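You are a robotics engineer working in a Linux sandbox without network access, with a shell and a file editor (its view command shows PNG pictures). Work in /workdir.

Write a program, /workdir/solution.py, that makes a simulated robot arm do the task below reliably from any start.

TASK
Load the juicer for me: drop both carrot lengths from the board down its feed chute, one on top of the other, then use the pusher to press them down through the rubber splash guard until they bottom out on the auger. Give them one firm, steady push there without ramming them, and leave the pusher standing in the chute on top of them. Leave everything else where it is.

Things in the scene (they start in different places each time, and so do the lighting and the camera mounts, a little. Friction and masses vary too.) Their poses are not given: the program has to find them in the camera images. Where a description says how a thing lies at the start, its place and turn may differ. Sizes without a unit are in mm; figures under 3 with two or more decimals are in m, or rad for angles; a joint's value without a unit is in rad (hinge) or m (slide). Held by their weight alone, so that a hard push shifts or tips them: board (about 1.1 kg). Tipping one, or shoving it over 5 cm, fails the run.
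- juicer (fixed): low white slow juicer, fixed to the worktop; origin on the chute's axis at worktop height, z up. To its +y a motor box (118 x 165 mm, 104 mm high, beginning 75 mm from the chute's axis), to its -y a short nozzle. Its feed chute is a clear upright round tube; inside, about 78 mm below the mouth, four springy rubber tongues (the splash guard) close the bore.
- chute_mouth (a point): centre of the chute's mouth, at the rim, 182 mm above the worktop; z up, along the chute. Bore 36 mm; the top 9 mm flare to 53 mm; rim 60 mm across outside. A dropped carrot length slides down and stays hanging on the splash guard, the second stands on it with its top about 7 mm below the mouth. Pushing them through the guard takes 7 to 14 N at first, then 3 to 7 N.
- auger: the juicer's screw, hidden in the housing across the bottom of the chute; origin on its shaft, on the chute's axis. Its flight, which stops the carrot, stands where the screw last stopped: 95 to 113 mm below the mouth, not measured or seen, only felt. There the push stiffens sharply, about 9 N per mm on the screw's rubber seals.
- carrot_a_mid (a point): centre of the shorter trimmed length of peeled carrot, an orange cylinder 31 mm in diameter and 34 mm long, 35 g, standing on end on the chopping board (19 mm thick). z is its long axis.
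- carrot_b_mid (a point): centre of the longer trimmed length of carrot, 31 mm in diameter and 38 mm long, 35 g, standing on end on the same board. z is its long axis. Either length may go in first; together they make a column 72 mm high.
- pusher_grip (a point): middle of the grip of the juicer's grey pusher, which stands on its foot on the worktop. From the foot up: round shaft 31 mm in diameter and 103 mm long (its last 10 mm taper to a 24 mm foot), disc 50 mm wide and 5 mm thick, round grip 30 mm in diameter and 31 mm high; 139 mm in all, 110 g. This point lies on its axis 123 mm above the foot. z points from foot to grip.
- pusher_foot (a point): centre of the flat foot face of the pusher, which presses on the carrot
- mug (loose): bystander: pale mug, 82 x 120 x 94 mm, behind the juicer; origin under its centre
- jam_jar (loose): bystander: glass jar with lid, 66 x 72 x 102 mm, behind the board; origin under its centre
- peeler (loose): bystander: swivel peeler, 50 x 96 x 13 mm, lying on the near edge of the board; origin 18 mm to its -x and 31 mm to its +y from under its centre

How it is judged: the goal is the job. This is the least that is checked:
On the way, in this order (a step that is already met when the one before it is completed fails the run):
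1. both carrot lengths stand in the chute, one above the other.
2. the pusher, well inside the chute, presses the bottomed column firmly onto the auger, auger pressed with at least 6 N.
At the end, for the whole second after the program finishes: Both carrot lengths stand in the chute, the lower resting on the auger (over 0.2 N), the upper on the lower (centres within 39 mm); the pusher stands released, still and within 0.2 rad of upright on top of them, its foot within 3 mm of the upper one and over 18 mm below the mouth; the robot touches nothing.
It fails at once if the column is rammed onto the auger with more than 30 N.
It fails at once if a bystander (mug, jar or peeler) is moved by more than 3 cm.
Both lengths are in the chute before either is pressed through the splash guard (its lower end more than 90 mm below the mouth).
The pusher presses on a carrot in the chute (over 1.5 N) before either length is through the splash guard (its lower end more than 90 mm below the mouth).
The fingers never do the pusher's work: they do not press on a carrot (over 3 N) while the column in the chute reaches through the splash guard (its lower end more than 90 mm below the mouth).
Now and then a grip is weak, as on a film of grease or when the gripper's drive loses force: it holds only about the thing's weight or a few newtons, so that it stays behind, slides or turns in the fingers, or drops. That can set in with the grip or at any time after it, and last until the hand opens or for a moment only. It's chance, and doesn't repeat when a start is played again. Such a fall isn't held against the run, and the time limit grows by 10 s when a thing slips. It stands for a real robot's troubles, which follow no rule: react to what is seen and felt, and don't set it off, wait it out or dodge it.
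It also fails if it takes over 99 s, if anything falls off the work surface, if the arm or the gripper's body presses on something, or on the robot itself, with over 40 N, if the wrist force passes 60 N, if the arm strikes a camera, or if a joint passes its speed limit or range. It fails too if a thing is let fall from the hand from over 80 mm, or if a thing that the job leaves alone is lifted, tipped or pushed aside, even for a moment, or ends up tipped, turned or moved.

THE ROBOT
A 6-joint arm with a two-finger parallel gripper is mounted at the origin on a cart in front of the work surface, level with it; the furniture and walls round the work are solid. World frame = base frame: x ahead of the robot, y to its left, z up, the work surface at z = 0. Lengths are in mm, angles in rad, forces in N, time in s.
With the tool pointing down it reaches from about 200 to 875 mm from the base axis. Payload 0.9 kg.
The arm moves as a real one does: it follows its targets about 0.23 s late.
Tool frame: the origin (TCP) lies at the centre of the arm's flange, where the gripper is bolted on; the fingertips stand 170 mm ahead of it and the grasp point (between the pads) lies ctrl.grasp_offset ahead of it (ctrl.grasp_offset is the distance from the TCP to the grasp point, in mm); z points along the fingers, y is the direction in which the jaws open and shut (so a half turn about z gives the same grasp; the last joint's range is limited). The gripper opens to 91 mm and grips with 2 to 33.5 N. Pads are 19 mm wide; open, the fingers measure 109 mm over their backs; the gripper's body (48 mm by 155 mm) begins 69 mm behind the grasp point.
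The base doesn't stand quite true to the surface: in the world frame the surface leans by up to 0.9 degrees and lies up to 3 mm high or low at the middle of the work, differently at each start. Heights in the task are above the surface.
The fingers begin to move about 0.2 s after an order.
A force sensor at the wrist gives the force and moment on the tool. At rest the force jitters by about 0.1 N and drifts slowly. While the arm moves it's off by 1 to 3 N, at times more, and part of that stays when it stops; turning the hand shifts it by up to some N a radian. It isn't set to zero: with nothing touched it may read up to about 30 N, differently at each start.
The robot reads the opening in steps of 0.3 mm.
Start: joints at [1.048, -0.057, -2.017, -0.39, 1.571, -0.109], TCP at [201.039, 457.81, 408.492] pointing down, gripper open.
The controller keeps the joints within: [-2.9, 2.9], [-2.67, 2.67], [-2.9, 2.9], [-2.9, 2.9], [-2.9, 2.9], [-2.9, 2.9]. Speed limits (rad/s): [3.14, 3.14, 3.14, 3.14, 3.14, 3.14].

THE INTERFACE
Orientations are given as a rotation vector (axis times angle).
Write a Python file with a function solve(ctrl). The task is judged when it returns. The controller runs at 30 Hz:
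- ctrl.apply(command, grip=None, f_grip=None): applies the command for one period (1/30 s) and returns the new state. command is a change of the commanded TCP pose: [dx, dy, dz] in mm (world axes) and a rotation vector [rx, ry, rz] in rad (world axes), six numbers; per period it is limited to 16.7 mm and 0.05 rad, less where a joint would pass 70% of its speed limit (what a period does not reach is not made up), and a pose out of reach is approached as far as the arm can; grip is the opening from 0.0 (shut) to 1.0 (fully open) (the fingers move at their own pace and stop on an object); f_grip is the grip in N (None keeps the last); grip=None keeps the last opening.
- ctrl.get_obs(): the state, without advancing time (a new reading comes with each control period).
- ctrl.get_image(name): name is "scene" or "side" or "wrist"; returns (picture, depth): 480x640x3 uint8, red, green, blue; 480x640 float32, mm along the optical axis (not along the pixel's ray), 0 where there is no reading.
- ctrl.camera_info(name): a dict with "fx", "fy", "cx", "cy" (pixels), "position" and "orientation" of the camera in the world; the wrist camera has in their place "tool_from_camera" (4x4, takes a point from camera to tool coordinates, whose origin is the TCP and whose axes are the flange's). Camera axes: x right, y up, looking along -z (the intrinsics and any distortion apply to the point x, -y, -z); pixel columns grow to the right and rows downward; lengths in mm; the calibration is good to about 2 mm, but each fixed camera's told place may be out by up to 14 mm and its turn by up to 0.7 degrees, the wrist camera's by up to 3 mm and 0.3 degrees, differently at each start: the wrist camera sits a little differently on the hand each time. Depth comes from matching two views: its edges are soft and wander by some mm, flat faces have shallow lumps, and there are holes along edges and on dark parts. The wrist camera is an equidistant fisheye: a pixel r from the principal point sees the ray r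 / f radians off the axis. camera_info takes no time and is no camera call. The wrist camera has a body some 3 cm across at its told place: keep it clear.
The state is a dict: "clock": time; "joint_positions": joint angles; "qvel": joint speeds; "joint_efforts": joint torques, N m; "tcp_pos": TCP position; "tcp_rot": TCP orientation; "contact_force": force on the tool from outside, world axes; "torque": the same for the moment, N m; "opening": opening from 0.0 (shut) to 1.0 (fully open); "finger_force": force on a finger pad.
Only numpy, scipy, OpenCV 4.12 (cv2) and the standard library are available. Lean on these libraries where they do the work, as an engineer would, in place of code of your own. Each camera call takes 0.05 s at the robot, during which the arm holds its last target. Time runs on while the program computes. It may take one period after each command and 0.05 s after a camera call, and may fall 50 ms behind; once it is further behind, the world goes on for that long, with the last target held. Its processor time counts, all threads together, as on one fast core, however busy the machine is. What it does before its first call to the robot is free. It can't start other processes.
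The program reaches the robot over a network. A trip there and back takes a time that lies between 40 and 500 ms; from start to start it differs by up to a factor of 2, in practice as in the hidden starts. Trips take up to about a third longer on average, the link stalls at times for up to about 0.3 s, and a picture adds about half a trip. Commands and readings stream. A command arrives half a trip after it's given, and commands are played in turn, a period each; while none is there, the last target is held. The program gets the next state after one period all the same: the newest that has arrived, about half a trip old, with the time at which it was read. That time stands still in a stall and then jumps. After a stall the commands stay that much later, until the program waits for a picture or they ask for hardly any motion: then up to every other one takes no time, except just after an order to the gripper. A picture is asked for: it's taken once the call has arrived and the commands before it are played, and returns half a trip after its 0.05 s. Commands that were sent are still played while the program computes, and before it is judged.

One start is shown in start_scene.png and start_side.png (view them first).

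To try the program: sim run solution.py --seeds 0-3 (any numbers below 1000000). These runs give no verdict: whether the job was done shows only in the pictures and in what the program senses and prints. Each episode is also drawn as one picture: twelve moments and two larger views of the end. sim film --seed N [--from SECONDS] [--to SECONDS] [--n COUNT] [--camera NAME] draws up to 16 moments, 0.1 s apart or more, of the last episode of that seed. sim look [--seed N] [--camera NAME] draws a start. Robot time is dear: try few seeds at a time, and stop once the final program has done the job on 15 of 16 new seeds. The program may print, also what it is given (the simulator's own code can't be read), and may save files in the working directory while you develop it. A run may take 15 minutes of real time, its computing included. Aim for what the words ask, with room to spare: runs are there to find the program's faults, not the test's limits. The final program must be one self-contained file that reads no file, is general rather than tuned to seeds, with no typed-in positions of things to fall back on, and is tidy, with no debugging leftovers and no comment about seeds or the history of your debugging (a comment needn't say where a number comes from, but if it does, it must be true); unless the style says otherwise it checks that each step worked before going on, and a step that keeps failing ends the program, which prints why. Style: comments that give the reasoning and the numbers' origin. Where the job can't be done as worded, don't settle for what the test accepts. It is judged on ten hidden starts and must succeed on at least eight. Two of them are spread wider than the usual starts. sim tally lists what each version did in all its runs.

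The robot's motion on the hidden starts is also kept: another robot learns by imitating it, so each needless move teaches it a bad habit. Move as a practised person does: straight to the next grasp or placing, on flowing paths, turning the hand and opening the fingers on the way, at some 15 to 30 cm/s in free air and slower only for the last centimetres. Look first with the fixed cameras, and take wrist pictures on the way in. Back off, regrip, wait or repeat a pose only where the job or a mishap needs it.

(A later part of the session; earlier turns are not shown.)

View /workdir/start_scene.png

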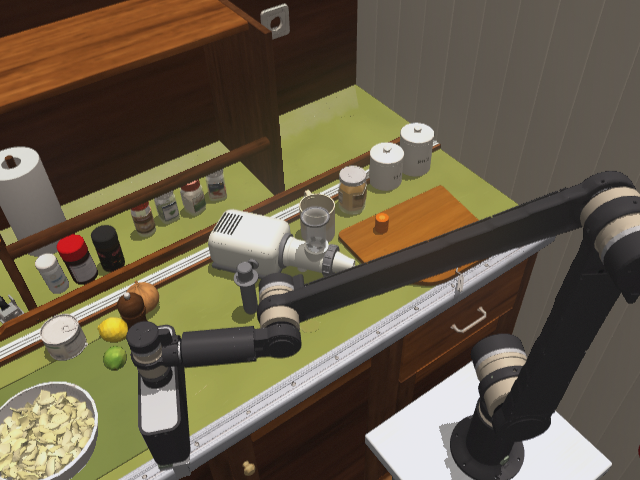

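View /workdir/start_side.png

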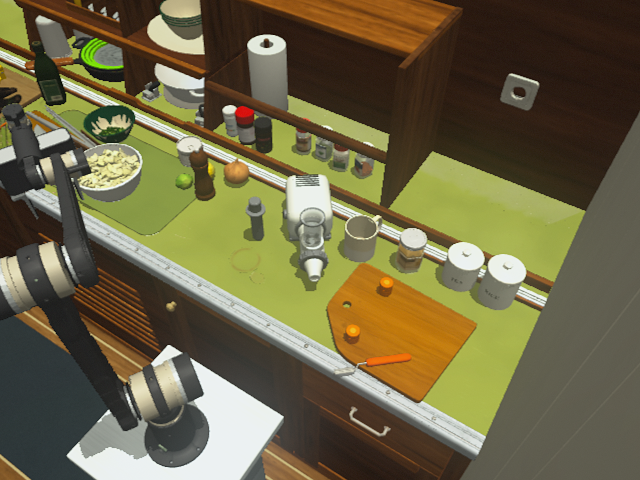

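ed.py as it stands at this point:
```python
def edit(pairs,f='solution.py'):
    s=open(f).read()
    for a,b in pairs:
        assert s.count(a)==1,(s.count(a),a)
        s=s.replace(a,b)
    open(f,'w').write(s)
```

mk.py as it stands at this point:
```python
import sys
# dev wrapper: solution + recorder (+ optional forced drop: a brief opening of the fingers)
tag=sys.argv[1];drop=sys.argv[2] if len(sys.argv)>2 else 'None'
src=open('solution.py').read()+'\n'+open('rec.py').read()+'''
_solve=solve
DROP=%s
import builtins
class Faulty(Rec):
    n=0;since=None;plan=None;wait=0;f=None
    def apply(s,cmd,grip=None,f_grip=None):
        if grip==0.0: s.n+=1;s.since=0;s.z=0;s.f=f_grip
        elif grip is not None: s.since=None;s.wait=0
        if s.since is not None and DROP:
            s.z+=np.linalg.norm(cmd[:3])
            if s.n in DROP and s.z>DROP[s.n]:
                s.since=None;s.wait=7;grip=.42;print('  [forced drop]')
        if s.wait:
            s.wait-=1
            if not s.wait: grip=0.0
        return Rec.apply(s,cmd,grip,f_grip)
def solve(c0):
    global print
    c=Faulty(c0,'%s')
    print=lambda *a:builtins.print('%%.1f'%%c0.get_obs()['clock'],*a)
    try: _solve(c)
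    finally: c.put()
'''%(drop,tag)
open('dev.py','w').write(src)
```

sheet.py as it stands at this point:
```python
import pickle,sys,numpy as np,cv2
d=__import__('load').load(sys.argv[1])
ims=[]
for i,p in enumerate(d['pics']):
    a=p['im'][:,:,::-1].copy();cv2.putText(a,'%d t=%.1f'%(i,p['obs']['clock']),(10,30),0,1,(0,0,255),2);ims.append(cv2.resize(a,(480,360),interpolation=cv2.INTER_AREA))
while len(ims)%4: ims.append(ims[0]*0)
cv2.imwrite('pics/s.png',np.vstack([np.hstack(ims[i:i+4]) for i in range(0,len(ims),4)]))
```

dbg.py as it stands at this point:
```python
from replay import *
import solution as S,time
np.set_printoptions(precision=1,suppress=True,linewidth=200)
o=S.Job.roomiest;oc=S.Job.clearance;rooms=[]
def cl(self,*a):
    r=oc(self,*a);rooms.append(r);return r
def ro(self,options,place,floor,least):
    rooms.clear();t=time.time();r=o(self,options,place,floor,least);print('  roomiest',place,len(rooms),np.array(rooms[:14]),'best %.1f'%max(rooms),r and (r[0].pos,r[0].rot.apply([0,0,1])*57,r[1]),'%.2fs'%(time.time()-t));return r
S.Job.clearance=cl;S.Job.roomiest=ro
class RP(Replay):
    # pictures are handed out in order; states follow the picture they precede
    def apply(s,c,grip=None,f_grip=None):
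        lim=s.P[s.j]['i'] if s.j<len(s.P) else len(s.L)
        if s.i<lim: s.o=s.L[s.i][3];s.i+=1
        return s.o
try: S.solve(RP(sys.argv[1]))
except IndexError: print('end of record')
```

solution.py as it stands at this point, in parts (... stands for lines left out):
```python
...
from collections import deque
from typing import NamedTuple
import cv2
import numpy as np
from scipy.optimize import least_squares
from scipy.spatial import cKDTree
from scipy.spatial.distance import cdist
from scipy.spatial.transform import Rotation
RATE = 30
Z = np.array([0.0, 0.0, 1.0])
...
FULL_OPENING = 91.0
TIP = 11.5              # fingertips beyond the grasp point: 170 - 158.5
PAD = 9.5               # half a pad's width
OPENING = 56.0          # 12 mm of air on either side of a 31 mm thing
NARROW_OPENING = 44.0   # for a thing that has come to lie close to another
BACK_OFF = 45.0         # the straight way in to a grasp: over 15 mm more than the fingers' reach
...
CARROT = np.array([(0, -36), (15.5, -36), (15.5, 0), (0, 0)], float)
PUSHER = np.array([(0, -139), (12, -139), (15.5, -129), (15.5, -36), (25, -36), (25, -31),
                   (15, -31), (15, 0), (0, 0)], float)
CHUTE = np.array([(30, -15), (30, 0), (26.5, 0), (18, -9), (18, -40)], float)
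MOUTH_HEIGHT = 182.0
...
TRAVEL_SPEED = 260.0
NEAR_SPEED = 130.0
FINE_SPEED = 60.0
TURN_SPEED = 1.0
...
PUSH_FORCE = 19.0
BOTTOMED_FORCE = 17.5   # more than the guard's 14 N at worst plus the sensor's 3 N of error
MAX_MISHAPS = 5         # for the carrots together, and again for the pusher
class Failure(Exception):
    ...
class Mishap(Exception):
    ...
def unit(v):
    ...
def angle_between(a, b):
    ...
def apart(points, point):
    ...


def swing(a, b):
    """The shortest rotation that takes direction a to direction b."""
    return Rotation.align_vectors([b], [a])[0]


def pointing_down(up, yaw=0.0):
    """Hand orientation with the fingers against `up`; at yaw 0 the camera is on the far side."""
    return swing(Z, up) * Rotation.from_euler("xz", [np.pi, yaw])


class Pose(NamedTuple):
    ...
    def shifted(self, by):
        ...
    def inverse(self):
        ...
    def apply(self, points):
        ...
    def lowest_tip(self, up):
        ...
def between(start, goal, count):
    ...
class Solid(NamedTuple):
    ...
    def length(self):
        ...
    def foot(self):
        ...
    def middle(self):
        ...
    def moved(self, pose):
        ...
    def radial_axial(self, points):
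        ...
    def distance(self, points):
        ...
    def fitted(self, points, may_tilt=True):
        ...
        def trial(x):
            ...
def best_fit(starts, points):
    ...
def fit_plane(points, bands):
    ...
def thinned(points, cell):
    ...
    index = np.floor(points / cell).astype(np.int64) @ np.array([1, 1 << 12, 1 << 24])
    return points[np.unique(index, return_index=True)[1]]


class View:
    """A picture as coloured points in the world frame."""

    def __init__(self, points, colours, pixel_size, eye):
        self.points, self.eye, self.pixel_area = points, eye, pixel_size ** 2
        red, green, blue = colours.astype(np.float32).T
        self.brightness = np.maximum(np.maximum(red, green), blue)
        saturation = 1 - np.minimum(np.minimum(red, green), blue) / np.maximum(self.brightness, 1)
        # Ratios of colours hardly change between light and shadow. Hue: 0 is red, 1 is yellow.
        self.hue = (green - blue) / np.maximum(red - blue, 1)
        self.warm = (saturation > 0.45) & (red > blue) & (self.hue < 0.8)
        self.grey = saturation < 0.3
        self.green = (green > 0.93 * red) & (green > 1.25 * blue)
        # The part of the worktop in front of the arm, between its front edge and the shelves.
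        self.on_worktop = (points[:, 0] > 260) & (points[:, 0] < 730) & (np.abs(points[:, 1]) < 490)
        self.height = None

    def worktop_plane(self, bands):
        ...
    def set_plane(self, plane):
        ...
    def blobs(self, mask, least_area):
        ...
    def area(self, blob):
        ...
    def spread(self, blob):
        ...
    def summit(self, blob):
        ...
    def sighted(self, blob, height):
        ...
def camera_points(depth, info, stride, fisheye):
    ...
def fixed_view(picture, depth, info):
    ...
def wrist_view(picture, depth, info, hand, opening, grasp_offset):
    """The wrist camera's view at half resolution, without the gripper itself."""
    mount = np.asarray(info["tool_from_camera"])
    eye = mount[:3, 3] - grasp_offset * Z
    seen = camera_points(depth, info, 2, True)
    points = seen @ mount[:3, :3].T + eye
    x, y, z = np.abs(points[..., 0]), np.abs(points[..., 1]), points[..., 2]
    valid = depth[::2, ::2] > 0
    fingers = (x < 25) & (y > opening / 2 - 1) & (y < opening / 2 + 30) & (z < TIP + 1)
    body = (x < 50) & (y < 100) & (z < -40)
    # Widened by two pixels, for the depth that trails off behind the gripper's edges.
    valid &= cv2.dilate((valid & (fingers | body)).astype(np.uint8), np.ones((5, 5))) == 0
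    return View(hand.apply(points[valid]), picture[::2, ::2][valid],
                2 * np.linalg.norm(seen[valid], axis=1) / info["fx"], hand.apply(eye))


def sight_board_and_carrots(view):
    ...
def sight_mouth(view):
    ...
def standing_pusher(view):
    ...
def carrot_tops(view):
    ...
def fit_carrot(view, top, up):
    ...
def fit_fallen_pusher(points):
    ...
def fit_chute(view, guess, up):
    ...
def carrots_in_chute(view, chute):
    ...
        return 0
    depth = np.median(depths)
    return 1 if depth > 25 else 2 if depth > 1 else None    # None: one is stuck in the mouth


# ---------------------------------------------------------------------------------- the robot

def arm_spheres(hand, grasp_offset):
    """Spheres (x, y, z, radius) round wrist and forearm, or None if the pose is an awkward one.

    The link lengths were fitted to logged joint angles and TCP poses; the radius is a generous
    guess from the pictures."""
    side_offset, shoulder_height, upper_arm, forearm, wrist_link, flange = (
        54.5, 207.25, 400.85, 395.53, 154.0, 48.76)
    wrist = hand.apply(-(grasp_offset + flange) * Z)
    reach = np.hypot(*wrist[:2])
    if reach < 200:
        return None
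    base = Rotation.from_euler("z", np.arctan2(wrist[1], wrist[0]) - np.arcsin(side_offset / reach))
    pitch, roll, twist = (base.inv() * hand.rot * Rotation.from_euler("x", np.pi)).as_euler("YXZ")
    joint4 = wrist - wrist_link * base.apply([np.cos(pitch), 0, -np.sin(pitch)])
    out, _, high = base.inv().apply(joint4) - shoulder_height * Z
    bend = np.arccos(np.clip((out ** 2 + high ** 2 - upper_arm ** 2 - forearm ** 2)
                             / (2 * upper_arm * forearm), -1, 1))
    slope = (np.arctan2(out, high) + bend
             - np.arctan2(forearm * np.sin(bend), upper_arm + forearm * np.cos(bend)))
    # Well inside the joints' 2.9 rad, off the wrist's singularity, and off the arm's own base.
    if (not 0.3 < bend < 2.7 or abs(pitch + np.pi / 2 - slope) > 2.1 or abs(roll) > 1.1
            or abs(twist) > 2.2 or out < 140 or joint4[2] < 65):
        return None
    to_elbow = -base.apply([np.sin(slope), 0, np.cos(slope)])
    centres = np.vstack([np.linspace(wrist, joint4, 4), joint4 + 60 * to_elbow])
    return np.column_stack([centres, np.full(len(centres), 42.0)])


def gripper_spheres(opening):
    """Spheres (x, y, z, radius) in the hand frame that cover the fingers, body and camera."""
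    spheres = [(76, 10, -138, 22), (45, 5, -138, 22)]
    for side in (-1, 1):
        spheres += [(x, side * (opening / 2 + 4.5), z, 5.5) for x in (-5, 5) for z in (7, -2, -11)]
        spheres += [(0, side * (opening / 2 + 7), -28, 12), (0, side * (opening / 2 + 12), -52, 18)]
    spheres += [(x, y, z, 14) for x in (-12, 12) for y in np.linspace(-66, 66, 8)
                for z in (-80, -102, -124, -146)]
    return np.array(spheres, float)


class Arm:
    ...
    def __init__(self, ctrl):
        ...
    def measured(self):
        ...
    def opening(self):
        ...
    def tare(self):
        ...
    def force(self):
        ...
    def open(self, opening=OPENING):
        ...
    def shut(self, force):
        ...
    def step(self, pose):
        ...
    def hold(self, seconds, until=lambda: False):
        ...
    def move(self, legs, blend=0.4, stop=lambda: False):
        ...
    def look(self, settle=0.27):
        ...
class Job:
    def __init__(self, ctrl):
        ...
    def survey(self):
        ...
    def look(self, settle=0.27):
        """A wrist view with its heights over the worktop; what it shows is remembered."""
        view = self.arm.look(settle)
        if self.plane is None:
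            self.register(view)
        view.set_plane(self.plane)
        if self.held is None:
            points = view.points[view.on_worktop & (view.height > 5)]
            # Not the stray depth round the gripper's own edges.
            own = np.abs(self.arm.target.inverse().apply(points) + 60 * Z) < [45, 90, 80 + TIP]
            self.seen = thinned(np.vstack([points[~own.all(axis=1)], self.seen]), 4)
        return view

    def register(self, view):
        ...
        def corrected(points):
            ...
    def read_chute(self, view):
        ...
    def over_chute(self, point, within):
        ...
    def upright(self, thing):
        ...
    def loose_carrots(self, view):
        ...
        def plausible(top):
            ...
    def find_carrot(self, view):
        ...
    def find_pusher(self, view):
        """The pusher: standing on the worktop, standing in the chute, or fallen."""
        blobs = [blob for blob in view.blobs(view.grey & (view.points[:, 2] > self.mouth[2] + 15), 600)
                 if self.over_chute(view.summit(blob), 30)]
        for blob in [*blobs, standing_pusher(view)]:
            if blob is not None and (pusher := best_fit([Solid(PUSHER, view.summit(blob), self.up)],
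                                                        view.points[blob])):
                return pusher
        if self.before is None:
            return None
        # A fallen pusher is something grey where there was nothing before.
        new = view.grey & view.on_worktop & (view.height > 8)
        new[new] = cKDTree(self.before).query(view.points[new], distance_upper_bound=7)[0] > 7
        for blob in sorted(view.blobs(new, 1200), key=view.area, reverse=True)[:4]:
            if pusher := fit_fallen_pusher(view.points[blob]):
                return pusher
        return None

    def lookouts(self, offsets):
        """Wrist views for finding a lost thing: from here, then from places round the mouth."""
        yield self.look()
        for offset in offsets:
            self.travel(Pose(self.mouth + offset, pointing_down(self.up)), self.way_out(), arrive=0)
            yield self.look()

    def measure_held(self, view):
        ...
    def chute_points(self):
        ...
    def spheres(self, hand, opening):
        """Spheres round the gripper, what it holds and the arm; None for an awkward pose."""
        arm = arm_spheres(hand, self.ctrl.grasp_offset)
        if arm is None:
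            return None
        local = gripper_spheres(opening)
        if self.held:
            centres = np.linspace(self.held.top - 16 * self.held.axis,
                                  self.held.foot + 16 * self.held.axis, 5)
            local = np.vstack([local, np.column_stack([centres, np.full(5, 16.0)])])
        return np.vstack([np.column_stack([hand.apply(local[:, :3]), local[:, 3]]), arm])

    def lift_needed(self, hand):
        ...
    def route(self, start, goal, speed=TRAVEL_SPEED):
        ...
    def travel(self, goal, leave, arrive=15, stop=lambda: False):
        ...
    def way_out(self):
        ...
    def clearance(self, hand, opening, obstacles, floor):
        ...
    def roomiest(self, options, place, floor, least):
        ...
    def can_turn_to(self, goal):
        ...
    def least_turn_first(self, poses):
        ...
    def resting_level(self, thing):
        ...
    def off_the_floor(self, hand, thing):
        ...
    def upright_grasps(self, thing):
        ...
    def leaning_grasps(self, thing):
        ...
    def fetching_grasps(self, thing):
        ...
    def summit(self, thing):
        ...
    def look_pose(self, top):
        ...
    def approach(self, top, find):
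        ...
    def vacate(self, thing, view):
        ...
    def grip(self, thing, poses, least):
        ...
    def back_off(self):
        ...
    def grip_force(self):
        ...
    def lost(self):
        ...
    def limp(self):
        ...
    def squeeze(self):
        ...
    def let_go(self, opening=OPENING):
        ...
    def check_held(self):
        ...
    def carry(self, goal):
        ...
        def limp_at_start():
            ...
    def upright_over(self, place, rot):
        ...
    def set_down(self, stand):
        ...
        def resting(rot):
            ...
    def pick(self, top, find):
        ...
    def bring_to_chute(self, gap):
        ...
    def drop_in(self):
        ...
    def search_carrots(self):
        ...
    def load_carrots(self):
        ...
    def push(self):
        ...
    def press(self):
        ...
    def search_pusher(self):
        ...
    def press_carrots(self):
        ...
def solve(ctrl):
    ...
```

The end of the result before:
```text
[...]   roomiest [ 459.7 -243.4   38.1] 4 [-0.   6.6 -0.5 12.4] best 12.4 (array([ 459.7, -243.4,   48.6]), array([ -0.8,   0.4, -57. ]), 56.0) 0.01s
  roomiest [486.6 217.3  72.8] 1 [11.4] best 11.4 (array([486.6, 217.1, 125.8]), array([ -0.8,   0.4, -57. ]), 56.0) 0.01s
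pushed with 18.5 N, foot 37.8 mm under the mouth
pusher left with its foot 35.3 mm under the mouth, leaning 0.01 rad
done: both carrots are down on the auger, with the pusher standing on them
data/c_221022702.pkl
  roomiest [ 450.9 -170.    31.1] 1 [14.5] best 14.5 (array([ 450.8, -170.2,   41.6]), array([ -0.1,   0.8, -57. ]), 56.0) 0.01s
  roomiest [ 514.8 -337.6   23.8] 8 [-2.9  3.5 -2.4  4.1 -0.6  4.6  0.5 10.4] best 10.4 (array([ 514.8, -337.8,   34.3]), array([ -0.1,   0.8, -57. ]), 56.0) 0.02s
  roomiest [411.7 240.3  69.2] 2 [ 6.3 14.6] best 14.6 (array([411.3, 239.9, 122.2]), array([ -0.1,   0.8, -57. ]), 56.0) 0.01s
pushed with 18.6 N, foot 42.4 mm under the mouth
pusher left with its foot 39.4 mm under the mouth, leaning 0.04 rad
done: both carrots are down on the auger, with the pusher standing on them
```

```bash
cd /workdir; python3 - <<'E'
from ed import edit
edit([
('''    def __init__(self, points, colours, pixel_size, eye):
        self.points, self.eye, self.pixel_area = points, eye, pixel_size ** 2
''','''    def __init__(self, points, colours, pixel_size, eye, sure=None):
        self.points, self.eye, self.pixel_area, self.sure = points, eye, pixel_size ** 2, sure
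'''),
('''    return View(hand.apply(points[valid]), picture[::2, ::2][valid],
                2 * np.linalg.norm(seen[valid], axis=1) / info["fx"], hand.apply(eye))
''','''    distance = np.linalg.norm(seen, axis=2)
    pixel_size = 2 * distance / info["fx"]
    # Behind every edge the depth trails off into mid-air. Sure are the points where it is level.
    sure = cv2.morphologyEx(distance, cv2.MORPH_GRADIENT, np.ones((3, 3))) < 3 * pixel_size + 1
    return View(hand.apply(points[valid]), picture[::2, ::2][valid], pixel_size[valid],
                hand.apply(eye), (sure & (distance < 480))[valid])
'''),
('points = view.points[view.on_worktop & (view.height > 5)]','points = view.points[view.sure & view.on_worktop & (view.height > 5)]'),
('new = view.grey & view.on_worktop & (view.height > 8)','new = view.grey & view.on_worktop & (view.height > 8)'),
])
s=open('dbg.py').read()
s=s.replace("r=oc(self,*a);rooms.append(r);return r","""r=oc(self,*a)
    if not rooms and r<15 and r>-99:
        hand,op,obs,_=a;b=hand.shifted(hand.rot.apply([0,0,-45.]));sp=self.spheres(hand,op);e=self.spheres(b,op);sw=np.vstack([sp,(sp+e)/2]+[e+[0,0,h,0] for h in range(0,150,25)]);d,i=obs.query(sw[:,:3]);k=(d-sw[:,3]).argmin();print('     nearest',sw[k],obs.data[i[k]])
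    rooms.append(r);return r""")
open('dbg.py','w').write(s)
E
for f in data/d_221087061.pkl data/c_* data/b_220851662.pkl; do echo $f; OMP_NUM_THREADS=1 python3 dbg.py $f; done
```

```text
data/d_221087061.pkl
  roomiest [ 557.9 -209.    33.5] 1 [inf] best inf (array([ 557.9, -209.2,   44. ]), array([  0.1,   0.7, -57. ]), 56.0) 0.01s
carrot: the thing slipped out of the fingers
     nearest [ 597.3 -107.6   90.6   14. ] [ 601.  -101.9   94.3]
  roomiest [531.8 -61.4  15.9] 24 [ -6.3 -36.8 -36.8  -6.3  -inf -29.8 -29.8   4.2  -inf -30.2 -30.2  -0.8  -6.3 -36.8] best 4.2 None 0.06s
     nearest [597.8 -50.9  96.1  14. ] [593.2 -50.5  93.8]
  roomiest [531.8 -61.4  15.9] 6 [ -8.8  -6.2 -10.8   0.4  -6.7  10. ] best 10.0 (array([531.8, -61.4,  17.8]), array([-14. ,   0.8, -55.2]), 56.0) 0.03s
carrot: the fingers did not close on the thing
end of record
data/c_221003275.pkl
  roomiest [ 420.8 -206.9   27.8] 1 [40.7] best 40.7 (array([ 420.6, -207.1,   38.3]), array([  0.8,   0.6, -57. ]), 56.0) 0.01s
  roomiest [ 500.2 -191.2   32.9] 1 [inf] best inf (array([ 500. , -191.2,   43.4]), array([  0.8,   0.6, -57. ]), 56.0) 0.01s
  roomiest [376.  286.7  67.9] 1 [inf] best inf (array([374. , 287. , 120.8]), array([  0.8,   0.6, -57. ]), 56.0) 0.01s
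pushed with 18.8 N, foot 42.0 mm under the mouth
pusher left with its foot 39.5 mm under the mouth, leaning 0.03 rad
done: both carrots are down on the auger, with the pusher standing on them
data/c_221005728.pkl
  roomiest [ 554.  -208.2   31.9] 1 [33.1] best 33.1 (array([ 554.1, -208.2,   42.4]), array([ -0.7,   0.1, -57. ]), 56.0) 0.01s
  roomiest [ 497.4 -227.5   36.4] 1 [inf] best inf (array([ 497.2, -227.5,   46.9]), array([ -0.7,   0.1, -57. ]), 56.0) 0.01s
  roomiest [414.8 218.7  70.7] 1 [inf] best inf (array([414.3, 218. , 123.7]), array([ -0.7,   0.1, -57. ]), 56.0) 0.01s
pushed with 18.4 N, foot 32.6 mm under the mouth
pusher left with its foot 30.0 mm under the mouth, leaning 0.03 rad
done: both carrots are down on the auger, with the pusher standing on them
data/c_221006259.pkl
  roomiest [ 551.3 -238.3   32.9] 1 [inf] best inf (array([ 551.3, -238.2,   43.4]), array([ -0.8,   0.4, -57. ]), 56.0) 0.01s
  roomiest [ 459.7 -243.4   38.1] 1 [36.2] best 36.2 (array([ 459.7, -243.4,   48.6]), array([ -0.8,   0.4, -57. ]), 56.0) 0.01s
  roomiest [486.6 217.3  72.8] 1 [inf] best inf (array([486.6, 217.1, 125.8]), array([ -0.8,   0.4, -57. ]), 56.0) 0.01s
pushed with 18.5 N, foot 37.8 mm under the mouth
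pusher left with its foot 35.3 mm under the mouth, leaning 0.01 rad
done: both carrots are down on the auger, with the pusher standing on them
data/c_221022702.pkl
  roomiest [ 450.9 -170.    31.1] 1 [inf] best inf (array([ 450.8, -170.2,   41.6]), array([ -0.1,   0.8, -57. ]), 56.0) 0.01s
  roomiest [ 514.8 -337.6   23.8] 1 [inf] best inf (array([ 514.8, -337.8,   34.3]), array([ -0.1,   0.8, -57. ]), 56.0) 0.01s
  roomiest [411.7 240.3  69.2] 1 [inf] best inf (array([411.3, 239.9, 122.2]), array([ -0.1,   0.8, -57. ]), 56.0) 0.01s
pushed with 18.6 N, foot 42.4 mm under the mouth
pusher left with its foot 39.4 mm under the mouth, leaning 0.04 rad
done: both carrots are down on the auger, with the pusher standing on them
data/b_220851662.pkl
  roomiest [ 449.6 -250.    28. ] 1 [37.9] best 37.9 (array([ 449.5, -250.2,   38.5]), array([  0.1,   0.7, -57. ]), 56.0) 0.01s
  roomiest [ 460.6 -356.1   30.7] 1 [30.3] best 30.3 (array([ 460.7, -356.3,   41.2]), array([  0.1,   0.7, -57. ]), 56.0) 0.01s
  roomiest [365.6 277.3  70.4] 1 [inf] best inf (array([364.5, 276.5, 123.4]), array([  0.1,   0.7, -57. ]), 56.0) 0.01s
pushed with 18.3 N, foot 32.3 mm under the mouth
pusher left with its foot 30.5 mm under the mouth, leaning 0.02 rad
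done: both carrots are down on the auger, with the pusher standing on them
```

```bash
cd /workdir; python3 - <<'E'
from ed import edit
edit([
('(sure & (distance < 480))[valid])','sure[valid])'),
('new = view.grey & view.on_worktop & (view.height > 8)','new = view.grey & view.sure & view.on_worktop & (view.height > 8)'),
])
E
python3 mk.py e "{1:130}"; sim run dev.py --seeds 7-9
```

```text
seed 7: ran (23.58 s, 0.46 s of it while the program computed)
  peaks (forces smoothed over 0.04 s; joint_speed as a share of its limit): {'wrist_N': 6.97, 'joint_speed': 0.25}
  printed:
    /workdir/data/e_221388197.pkl
    7.3   [forced drop]
    8.6 carrot: the thing slipped out of the fingers
    13.9 it is in a tight corner: fetching it out
    22.0 it has fallen over: standing it up
    22.0 stopped: there is no room to set the thing down
seed 8: ran (16.66 s, 0.53 s of it while the program computed)
  peaks (forces smoothed over 0.04 s; joint_speed as a share of its limit): {'wrist_N': 3.06, 'joint_speed': 0.37}
  printed:
    /workdir/data/e_221388622.pkl
    7.4   [forced drop]
    8.6 carrot: the thing slipped out of the fingers
    15.1 it has fallen over: standing it up
    15.1 stopped: there is no room to set the thing down
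seed 9: ran (64.61 s, 1.1 s of it while the program computed)
  peaks (forces smoothed over 0.04 s; joint_speed as a share of its limit): {'wrist_N': 18.65, 'joint_speed': 0.4}
  printed:
    /workdir/data/e_221388644.pkl
    6.8   [forced drop]
    8.0 carrot: the thing slipped out of the fingers
    13.9 it is in a tight corner: fetching it out
    14.2 the grip went limp: taking hold again
    22.0 it has fallen over: standing it up
    60.1 pushed with 19.1 N, foot 33.3 mm under the mouth
    63.2 pusher left with its foot 30.7 mm under the mouth, leaning 0.02 rad
    63.2 done: both carrots are down on the auger, with the pusher standing on them
seed 7 drawn, picture: /workdir/pics/film_23_7.png
seed 8 drawn, picture: /workdir/pics/film_23_8.png
seed 9 drawn, picture: /workdir/pics/film_23_9.png
3 run
```

```bash
cd /workdir; for f in data/e_*; do echo $f; OMP_NUM_THREADS=1 python3 dbg.py $f; done; python3 sheet.py data/e_221388644.pkl; python3 plot.py data/e_221388644.pkl 5 36; sim film --seed 9 --from 12 --to 33 --n 16 --camera side
```

View /workdir/pics/s.png

View /workdir/pics/p.png

```text
data/e_221388197.pkl
  roomiest [ 558.3 -208.2   33.1] 1 [inf] best inf (array([ 558.3, -208.5,   43.6]), array([  0.2,   0.7, -57. ]), 56.0) 0.01s
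carrot: the thing slipped out of the fingers
     nearest [ 597.5 -107.7   90.1   14. ] [ 599.8 -102.3   90.9]
  roomiest [532.  -61.4  15.4] 24 [ -8.1 -37.2 -37.2  -8.1  -inf -30.9 -30.9   3.1  -inf -30.4 -30.4  -1.4  -8.1 -37.2] best 3.1 None 0.06s
     nearest [597.9 -50.9  95.7  14. ] [596.3 -48.5  93.3]
  roomiest [532.  -61.4  15.4] 12 [-10.3  -8.9  -9.9  -inf  -inf  -inf -10.3  -5.9  -8.9   0.4  -6.7  11.6] best 11.6 (array([532. , -61.4,  17.3]), array([-13.9,   0.8, -55.3]), 56.0) 0.04s
it is in a tight corner: fetching it out
  roomiest [ 558.3 -207.6   12.8] 1 [23.8] best 23.8 (array([ 558.2, -207.8,   33.3]), array([-13.9,   0.8, -55.3]), 56.0) 0.01s
     nearest [ 625.7 -254.6  105.2   14. ] [ 647.4 -242.4   99.4]
  roomiest [ 559.7 -209.    30.8] 1 [11.6] best 11.6 (array([ 559.7, -216.5,   33.9]), array([ -0.1,  34.3, -45.5]), 56.0) 0.01s
it has fallen over: standing it up
  roomiest [ 558.3 -207.6   12.8] 18 [-inf -inf -inf -inf -inf -inf -inf -inf -inf -inf -inf -inf -inf -inf] best -inf None 0.01s
stopped: there is no room to set the thing down
data/e_221388622.pkl
  roomiest [ 428.9 -222.1   36.5] 1 [31.3] best 31.3 (array([ 429. , -221.9,   47. ]), array([ -0.3,  -0. , -57. ]), 56.0) 0.01s
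carrot: the thing slipped out of the fingers
     nearest [470.4 103.7  86.7  22. ] [471.4 103.9  86.7]
  roomiest [382.3 -18.1  16.4] 2 [-21.   19.5] best 19.5 (array([378.4, -24.3,  19.5]), array([ 17.6,  28.6, -46. ]), 56.0) 0.01s
it has fallen over: standing it up
  roomiest [ 428.8 -222.3   16.4] 18 [-inf -inf -inf -inf -inf -inf -inf -inf -inf -inf -inf -inf -inf -inf] best -inf None 0.01s
stopped: there is no room to set the thing down
data/e_221388644.pkl
  roomiest [ 436.5 -170.5   34.6] 1 [inf] best inf (array([ 436.7, -170.5,   45.1]), array([ -0.5,  -0.1, -57. ]), 56.0) 0.01s
carrot: the thing slipped out of the fingers
     nearest [410.3 -87.1  18.9   5.5] [411.6 -85.7  19.1]
  roomiest [435.3 -62.8  16.8] 24 [ -3.6 -15.2  -3.5 -16.3  -3.2 -13.2  -inf -15.2  -inf -16.3  -inf -13.2  -1.1 -14.3] best -1.0 None 0.05s
     nearest [407.3 -80.   19.1   5.5] [411.6 -85.7  19.1]
  roomiest [435.3 -62.8  16.8] 336 [  1.6  -3.6   1.3  -8.4  -1.9 -11.7  -inf  -inf  -8.4  -inf  -inf  -inf  -4.  -13. ] best 8.5 (array([435.3, -62.8,  16.8]), array([ -0.5,  -0.1, -57. ]), 44.0) 0.51s
it is in a tight corner: fetching it out
  roomiest [ 436.2 -170.4   18.6] 1 [inf] best inf (array([ 436.3, -170.4,   37.3]), array([ -0.5,  -0.1, -57. ]), 56.0) 0.01s
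the grip went limp: taking hold again
  roomiest [ 434.2 -164.8   35.3] 1 [inf] best inf (array([ 435.3, -172.2,   38.5]), array([ -5.1,  32.9, -46.3]), 56.0) 0.01s
it has fallen over: standing it up
     nearest [410.9  16.4 182.8  42. ] [423.5  21.4 184.2]
  roomiest [ 436.2 -170.4   18.6] 12 [-28.4 -34.1  -inf  -inf  -inf  -inf  -inf  -inf  -inf  -inf  -inf  40.4] best 40.4 (array([ 433.9, -172.3,   47.1]), array([ 35.9,  28.3, -34.1]), 56.0) 0.02s
  roomiest [ 436.2 -169.7   34.8] 1 [inf] best inf (array([ 436.5, -169.5,   45.2]), array([ -0.5,  -0.1, -57. ]), 56.0) 0.01s
  roomiest [ 546.9 -284.9   37. ] 1 [inf] best inf (array([ 547.1, -284.8,   47.5]), array([ -0.5,  -0.1, -57. ]), 56.0) 0.01s
  roomiest [474.7 336.6  68.6] 1 [inf] best inf (array([474.1, 337.7, 121.5]), array([ -0.5,  -0.1, -57. ]), 56.0) 0.01s
pushed with 19.1 N, foot 33.3 mm under the mouth
pusher left with its foot 30.7 mm under the mouth, leaning 0.02 rad
done: both carrots are down on the auger, with the pusher standing on them
picture: /workdir/pics/part_2_9.png
```

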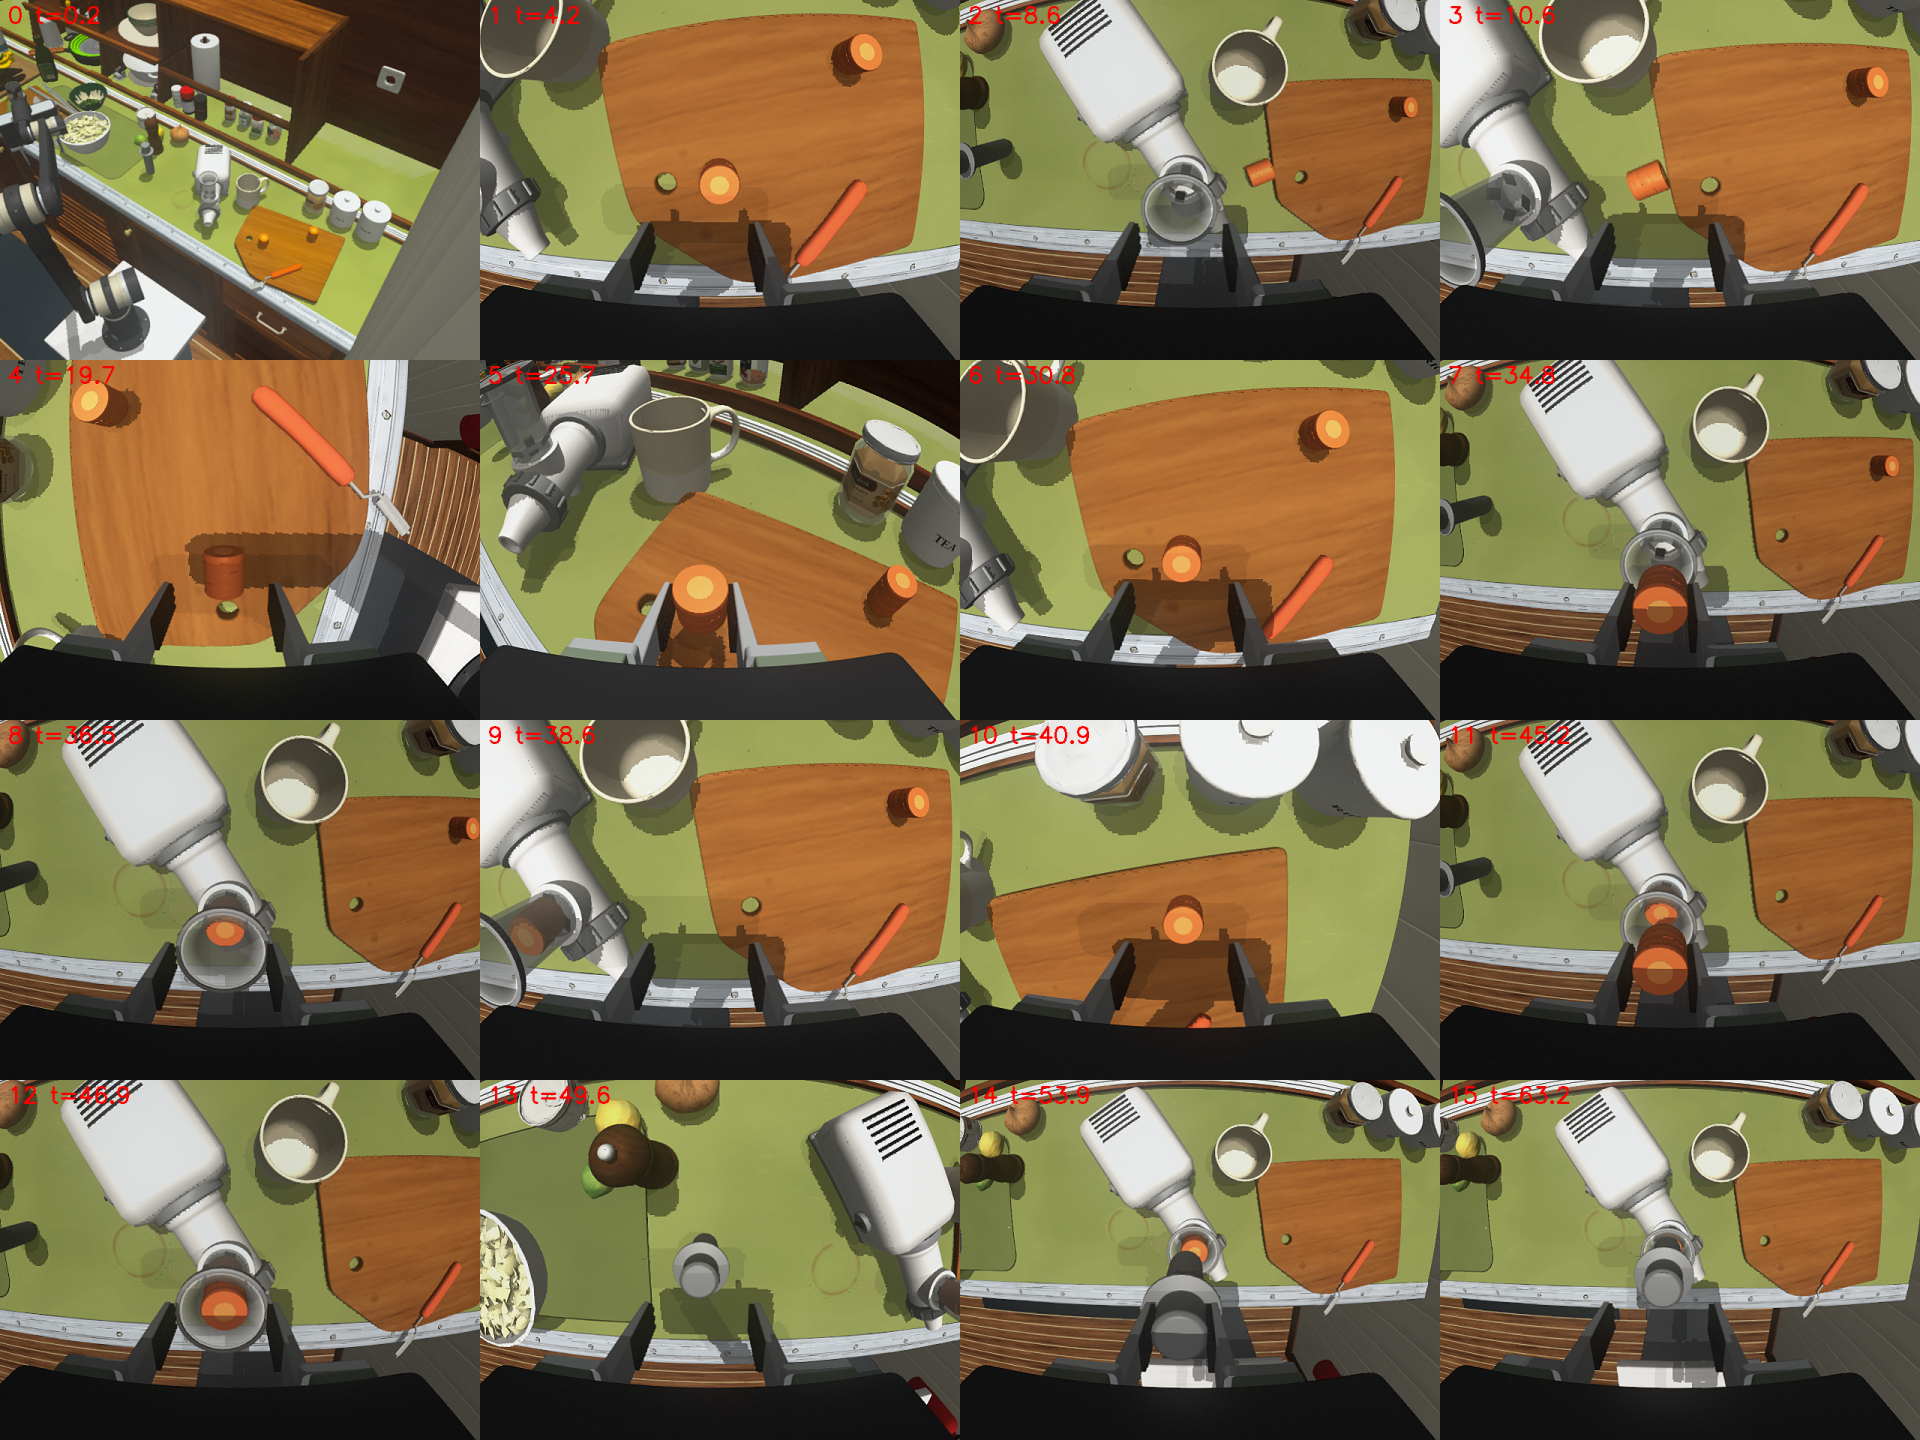

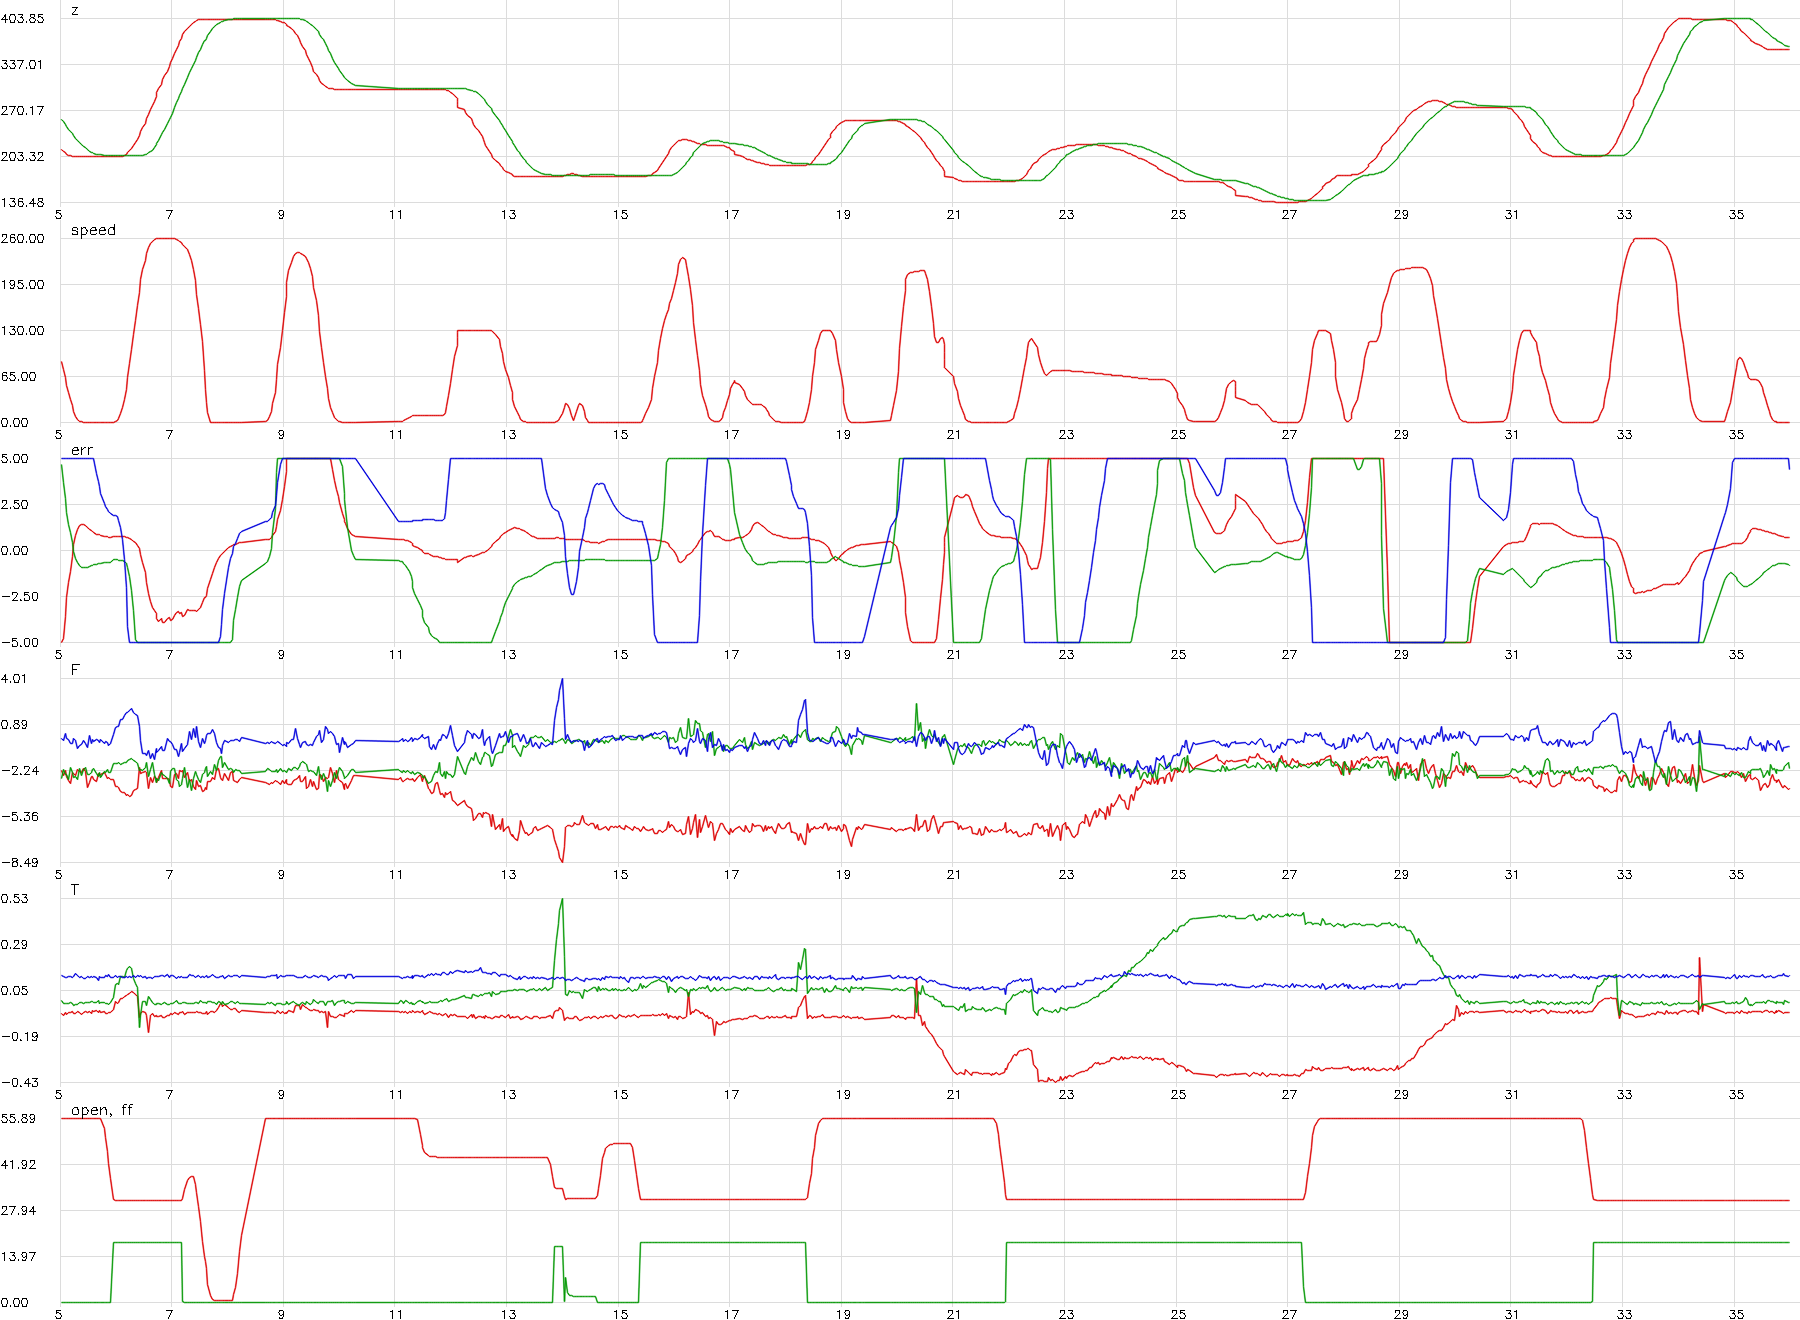

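```bash
cd /workdir; cat > d2.py <<'E'
import re,numpy as np
src=open('solution.py').read().replace("    # Well inside the joints' 2.9","    if DBG: print('bend %.2f q4 %.2f roll %.2f twist %.2f out %.0f z4 %.0f'%(bend,pitch+np.pi/2-slope,roll,twist,out,joint4[2]),np.round(hand.rot.apply(Z),2),np.round(hand.rot.apply([1,0,0]),2))\n    # Well inside the joints' 2.9")
G={'DBG':True};exec(src,G);R=G['Rotation']
for lean in (.93,-.93):
  for yaw in np.radians(np.arange(0,360,40)):
    h=G['Pose'](np.array([558,-207,40.]),G['pointing_down'](G['Z'],yaw)*R.from_euler('y',lean));a=G['arm_spheres'](h,158.5);s=G['gripper_spheres'](56);print('   ',a is not None,(h.apply(s[:,:3])[:,2]-s[:,3]).min())
E
python3 d2.py
```

```text
bend 2.17 q4 -2.37 roll 0.48 twist 0.40 out 336 z4 50 [ 0.8 -0.  -0.6] [0.6 0.  0.8]
    False 26.307062419570023
bend 2.13 q4 -1.45 roll 0.92 twist 1.34 out 379 z4 135 [ 0.61  0.52 -0.6 ] [0.46 0.38 0.8 ]
    True 26.307062419570023
bend 1.73 q4 -0.20 roll 0.77 twist 2.34 out 516 z4 249 [ 0.14  0.79 -0.6 ] [0.1  0.59 0.8 ]
    False 26.307062419570016
bend 1.30 q4 0.34 roll 0.37 twist 2.85 out 630 z4 282 [-0.4   0.69 -0.6 ] [-0.3   0.52  0.8 ]
    False 26.307062419570023
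bend 1.13 q4 0.48 roll -0.06 twist -3.10 out 667 z4 287 [-0.75  0.27 -0.6 ] [-0.56  0.2   0.8 ]
    False 26.307062419570023
bend 1.33 q4 0.27 roll -0.49 twist -2.73 out 623 z4 277 [-0.75 -0.27 -0.6 ] [-0.56 -0.2   0.8 ]
    False 26.307062419570023
bend 1.78 q4 -0.44 roll -0.86 twist -2.11 out 501 z4 227 [-0.4  -0.69 -0.6 ] [-0.3  -0.52  0.8 ]
    True 26.307062419570023
bend 2.08 q4 -1.76 roll -0.85 twist -1.01 out 389 z4 98 [ 0.14 -0.79 -0.6 ] [ 0.1  -0.59  0.8 ]
    True 26.307062419570016
bend 2.15 q4 -2.43 roll -0.28 twist -0.21 out 343 z4 43 [ 0.61 -0.52 -0.6 ] [ 0.46 -0.38  0.8 ]
    False 26.307062419570023
bend 1.19 q4 0.42 roll -0.28 twist 0.22 out 655 z4 285 [-0.8 -0.  -0.6] [ 0.6 -0.  -0.8]
    True 26.307062419570023
bend 1.53 q4 0.00 roll -0.69 twist 0.67 out 571 z4 261 [-0.61 -0.52 -0.6 ] [ 0.46  0.38 -0.8 ]
    True 26.307062419570023
bend 1.99 q4 -1.09 roll -0.93 twist 1.56 out 432 z4 166 [-0.14 -0.79 -0.6 ] [ 0.1   0.59 -0.8 ]
    True 26.307062419570023
bend 2.11 q4 -2.21 roll -0.61 twist 2.59 out 363 z4 59 [ 0.4  -0.69 -0.6 ] [-0.3   0.52 -0.8 ]
    False 26.307062419570023
bend 2.17 q4 -2.49 roll 0.11 twist -3.06 out 333 z4 41 [ 0.75 -0.27 -0.6 ] [-0.56  0.2  -0.8 ]
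    False 26.307062419570023
bend 2.17 q4 -2.04 roll 0.77 twist -2.34 out 350 z4 78 [ 0.75  0.27 -0.6 ] [-0.56 -0.2  -0.8 ]
    False 26.307062419570023
bend 1.97 q4 -0.74 roll 0.90 twist -1.24 out 439 z4 204 [ 0.4   0.69 -0.6 ] [-0.3  -0.52 -0.8 ]
    True 26.307062419570023
bend 1.49 q4 0.13 roll 0.58 twist -0.51 out 582 z4 272 [-0.14  0.79 -0.6 ] [ 0.1  -0.59 -0.8 ]
    True 26.307062419570023
bend 1.17 q4 0.45 roll 0.16 twist -0.12 out 659 z4 286 [-0.61  0.52 -0.6 ] [ 0.46 -0.38 -0.8 ]
    True 26.307062419570023
```

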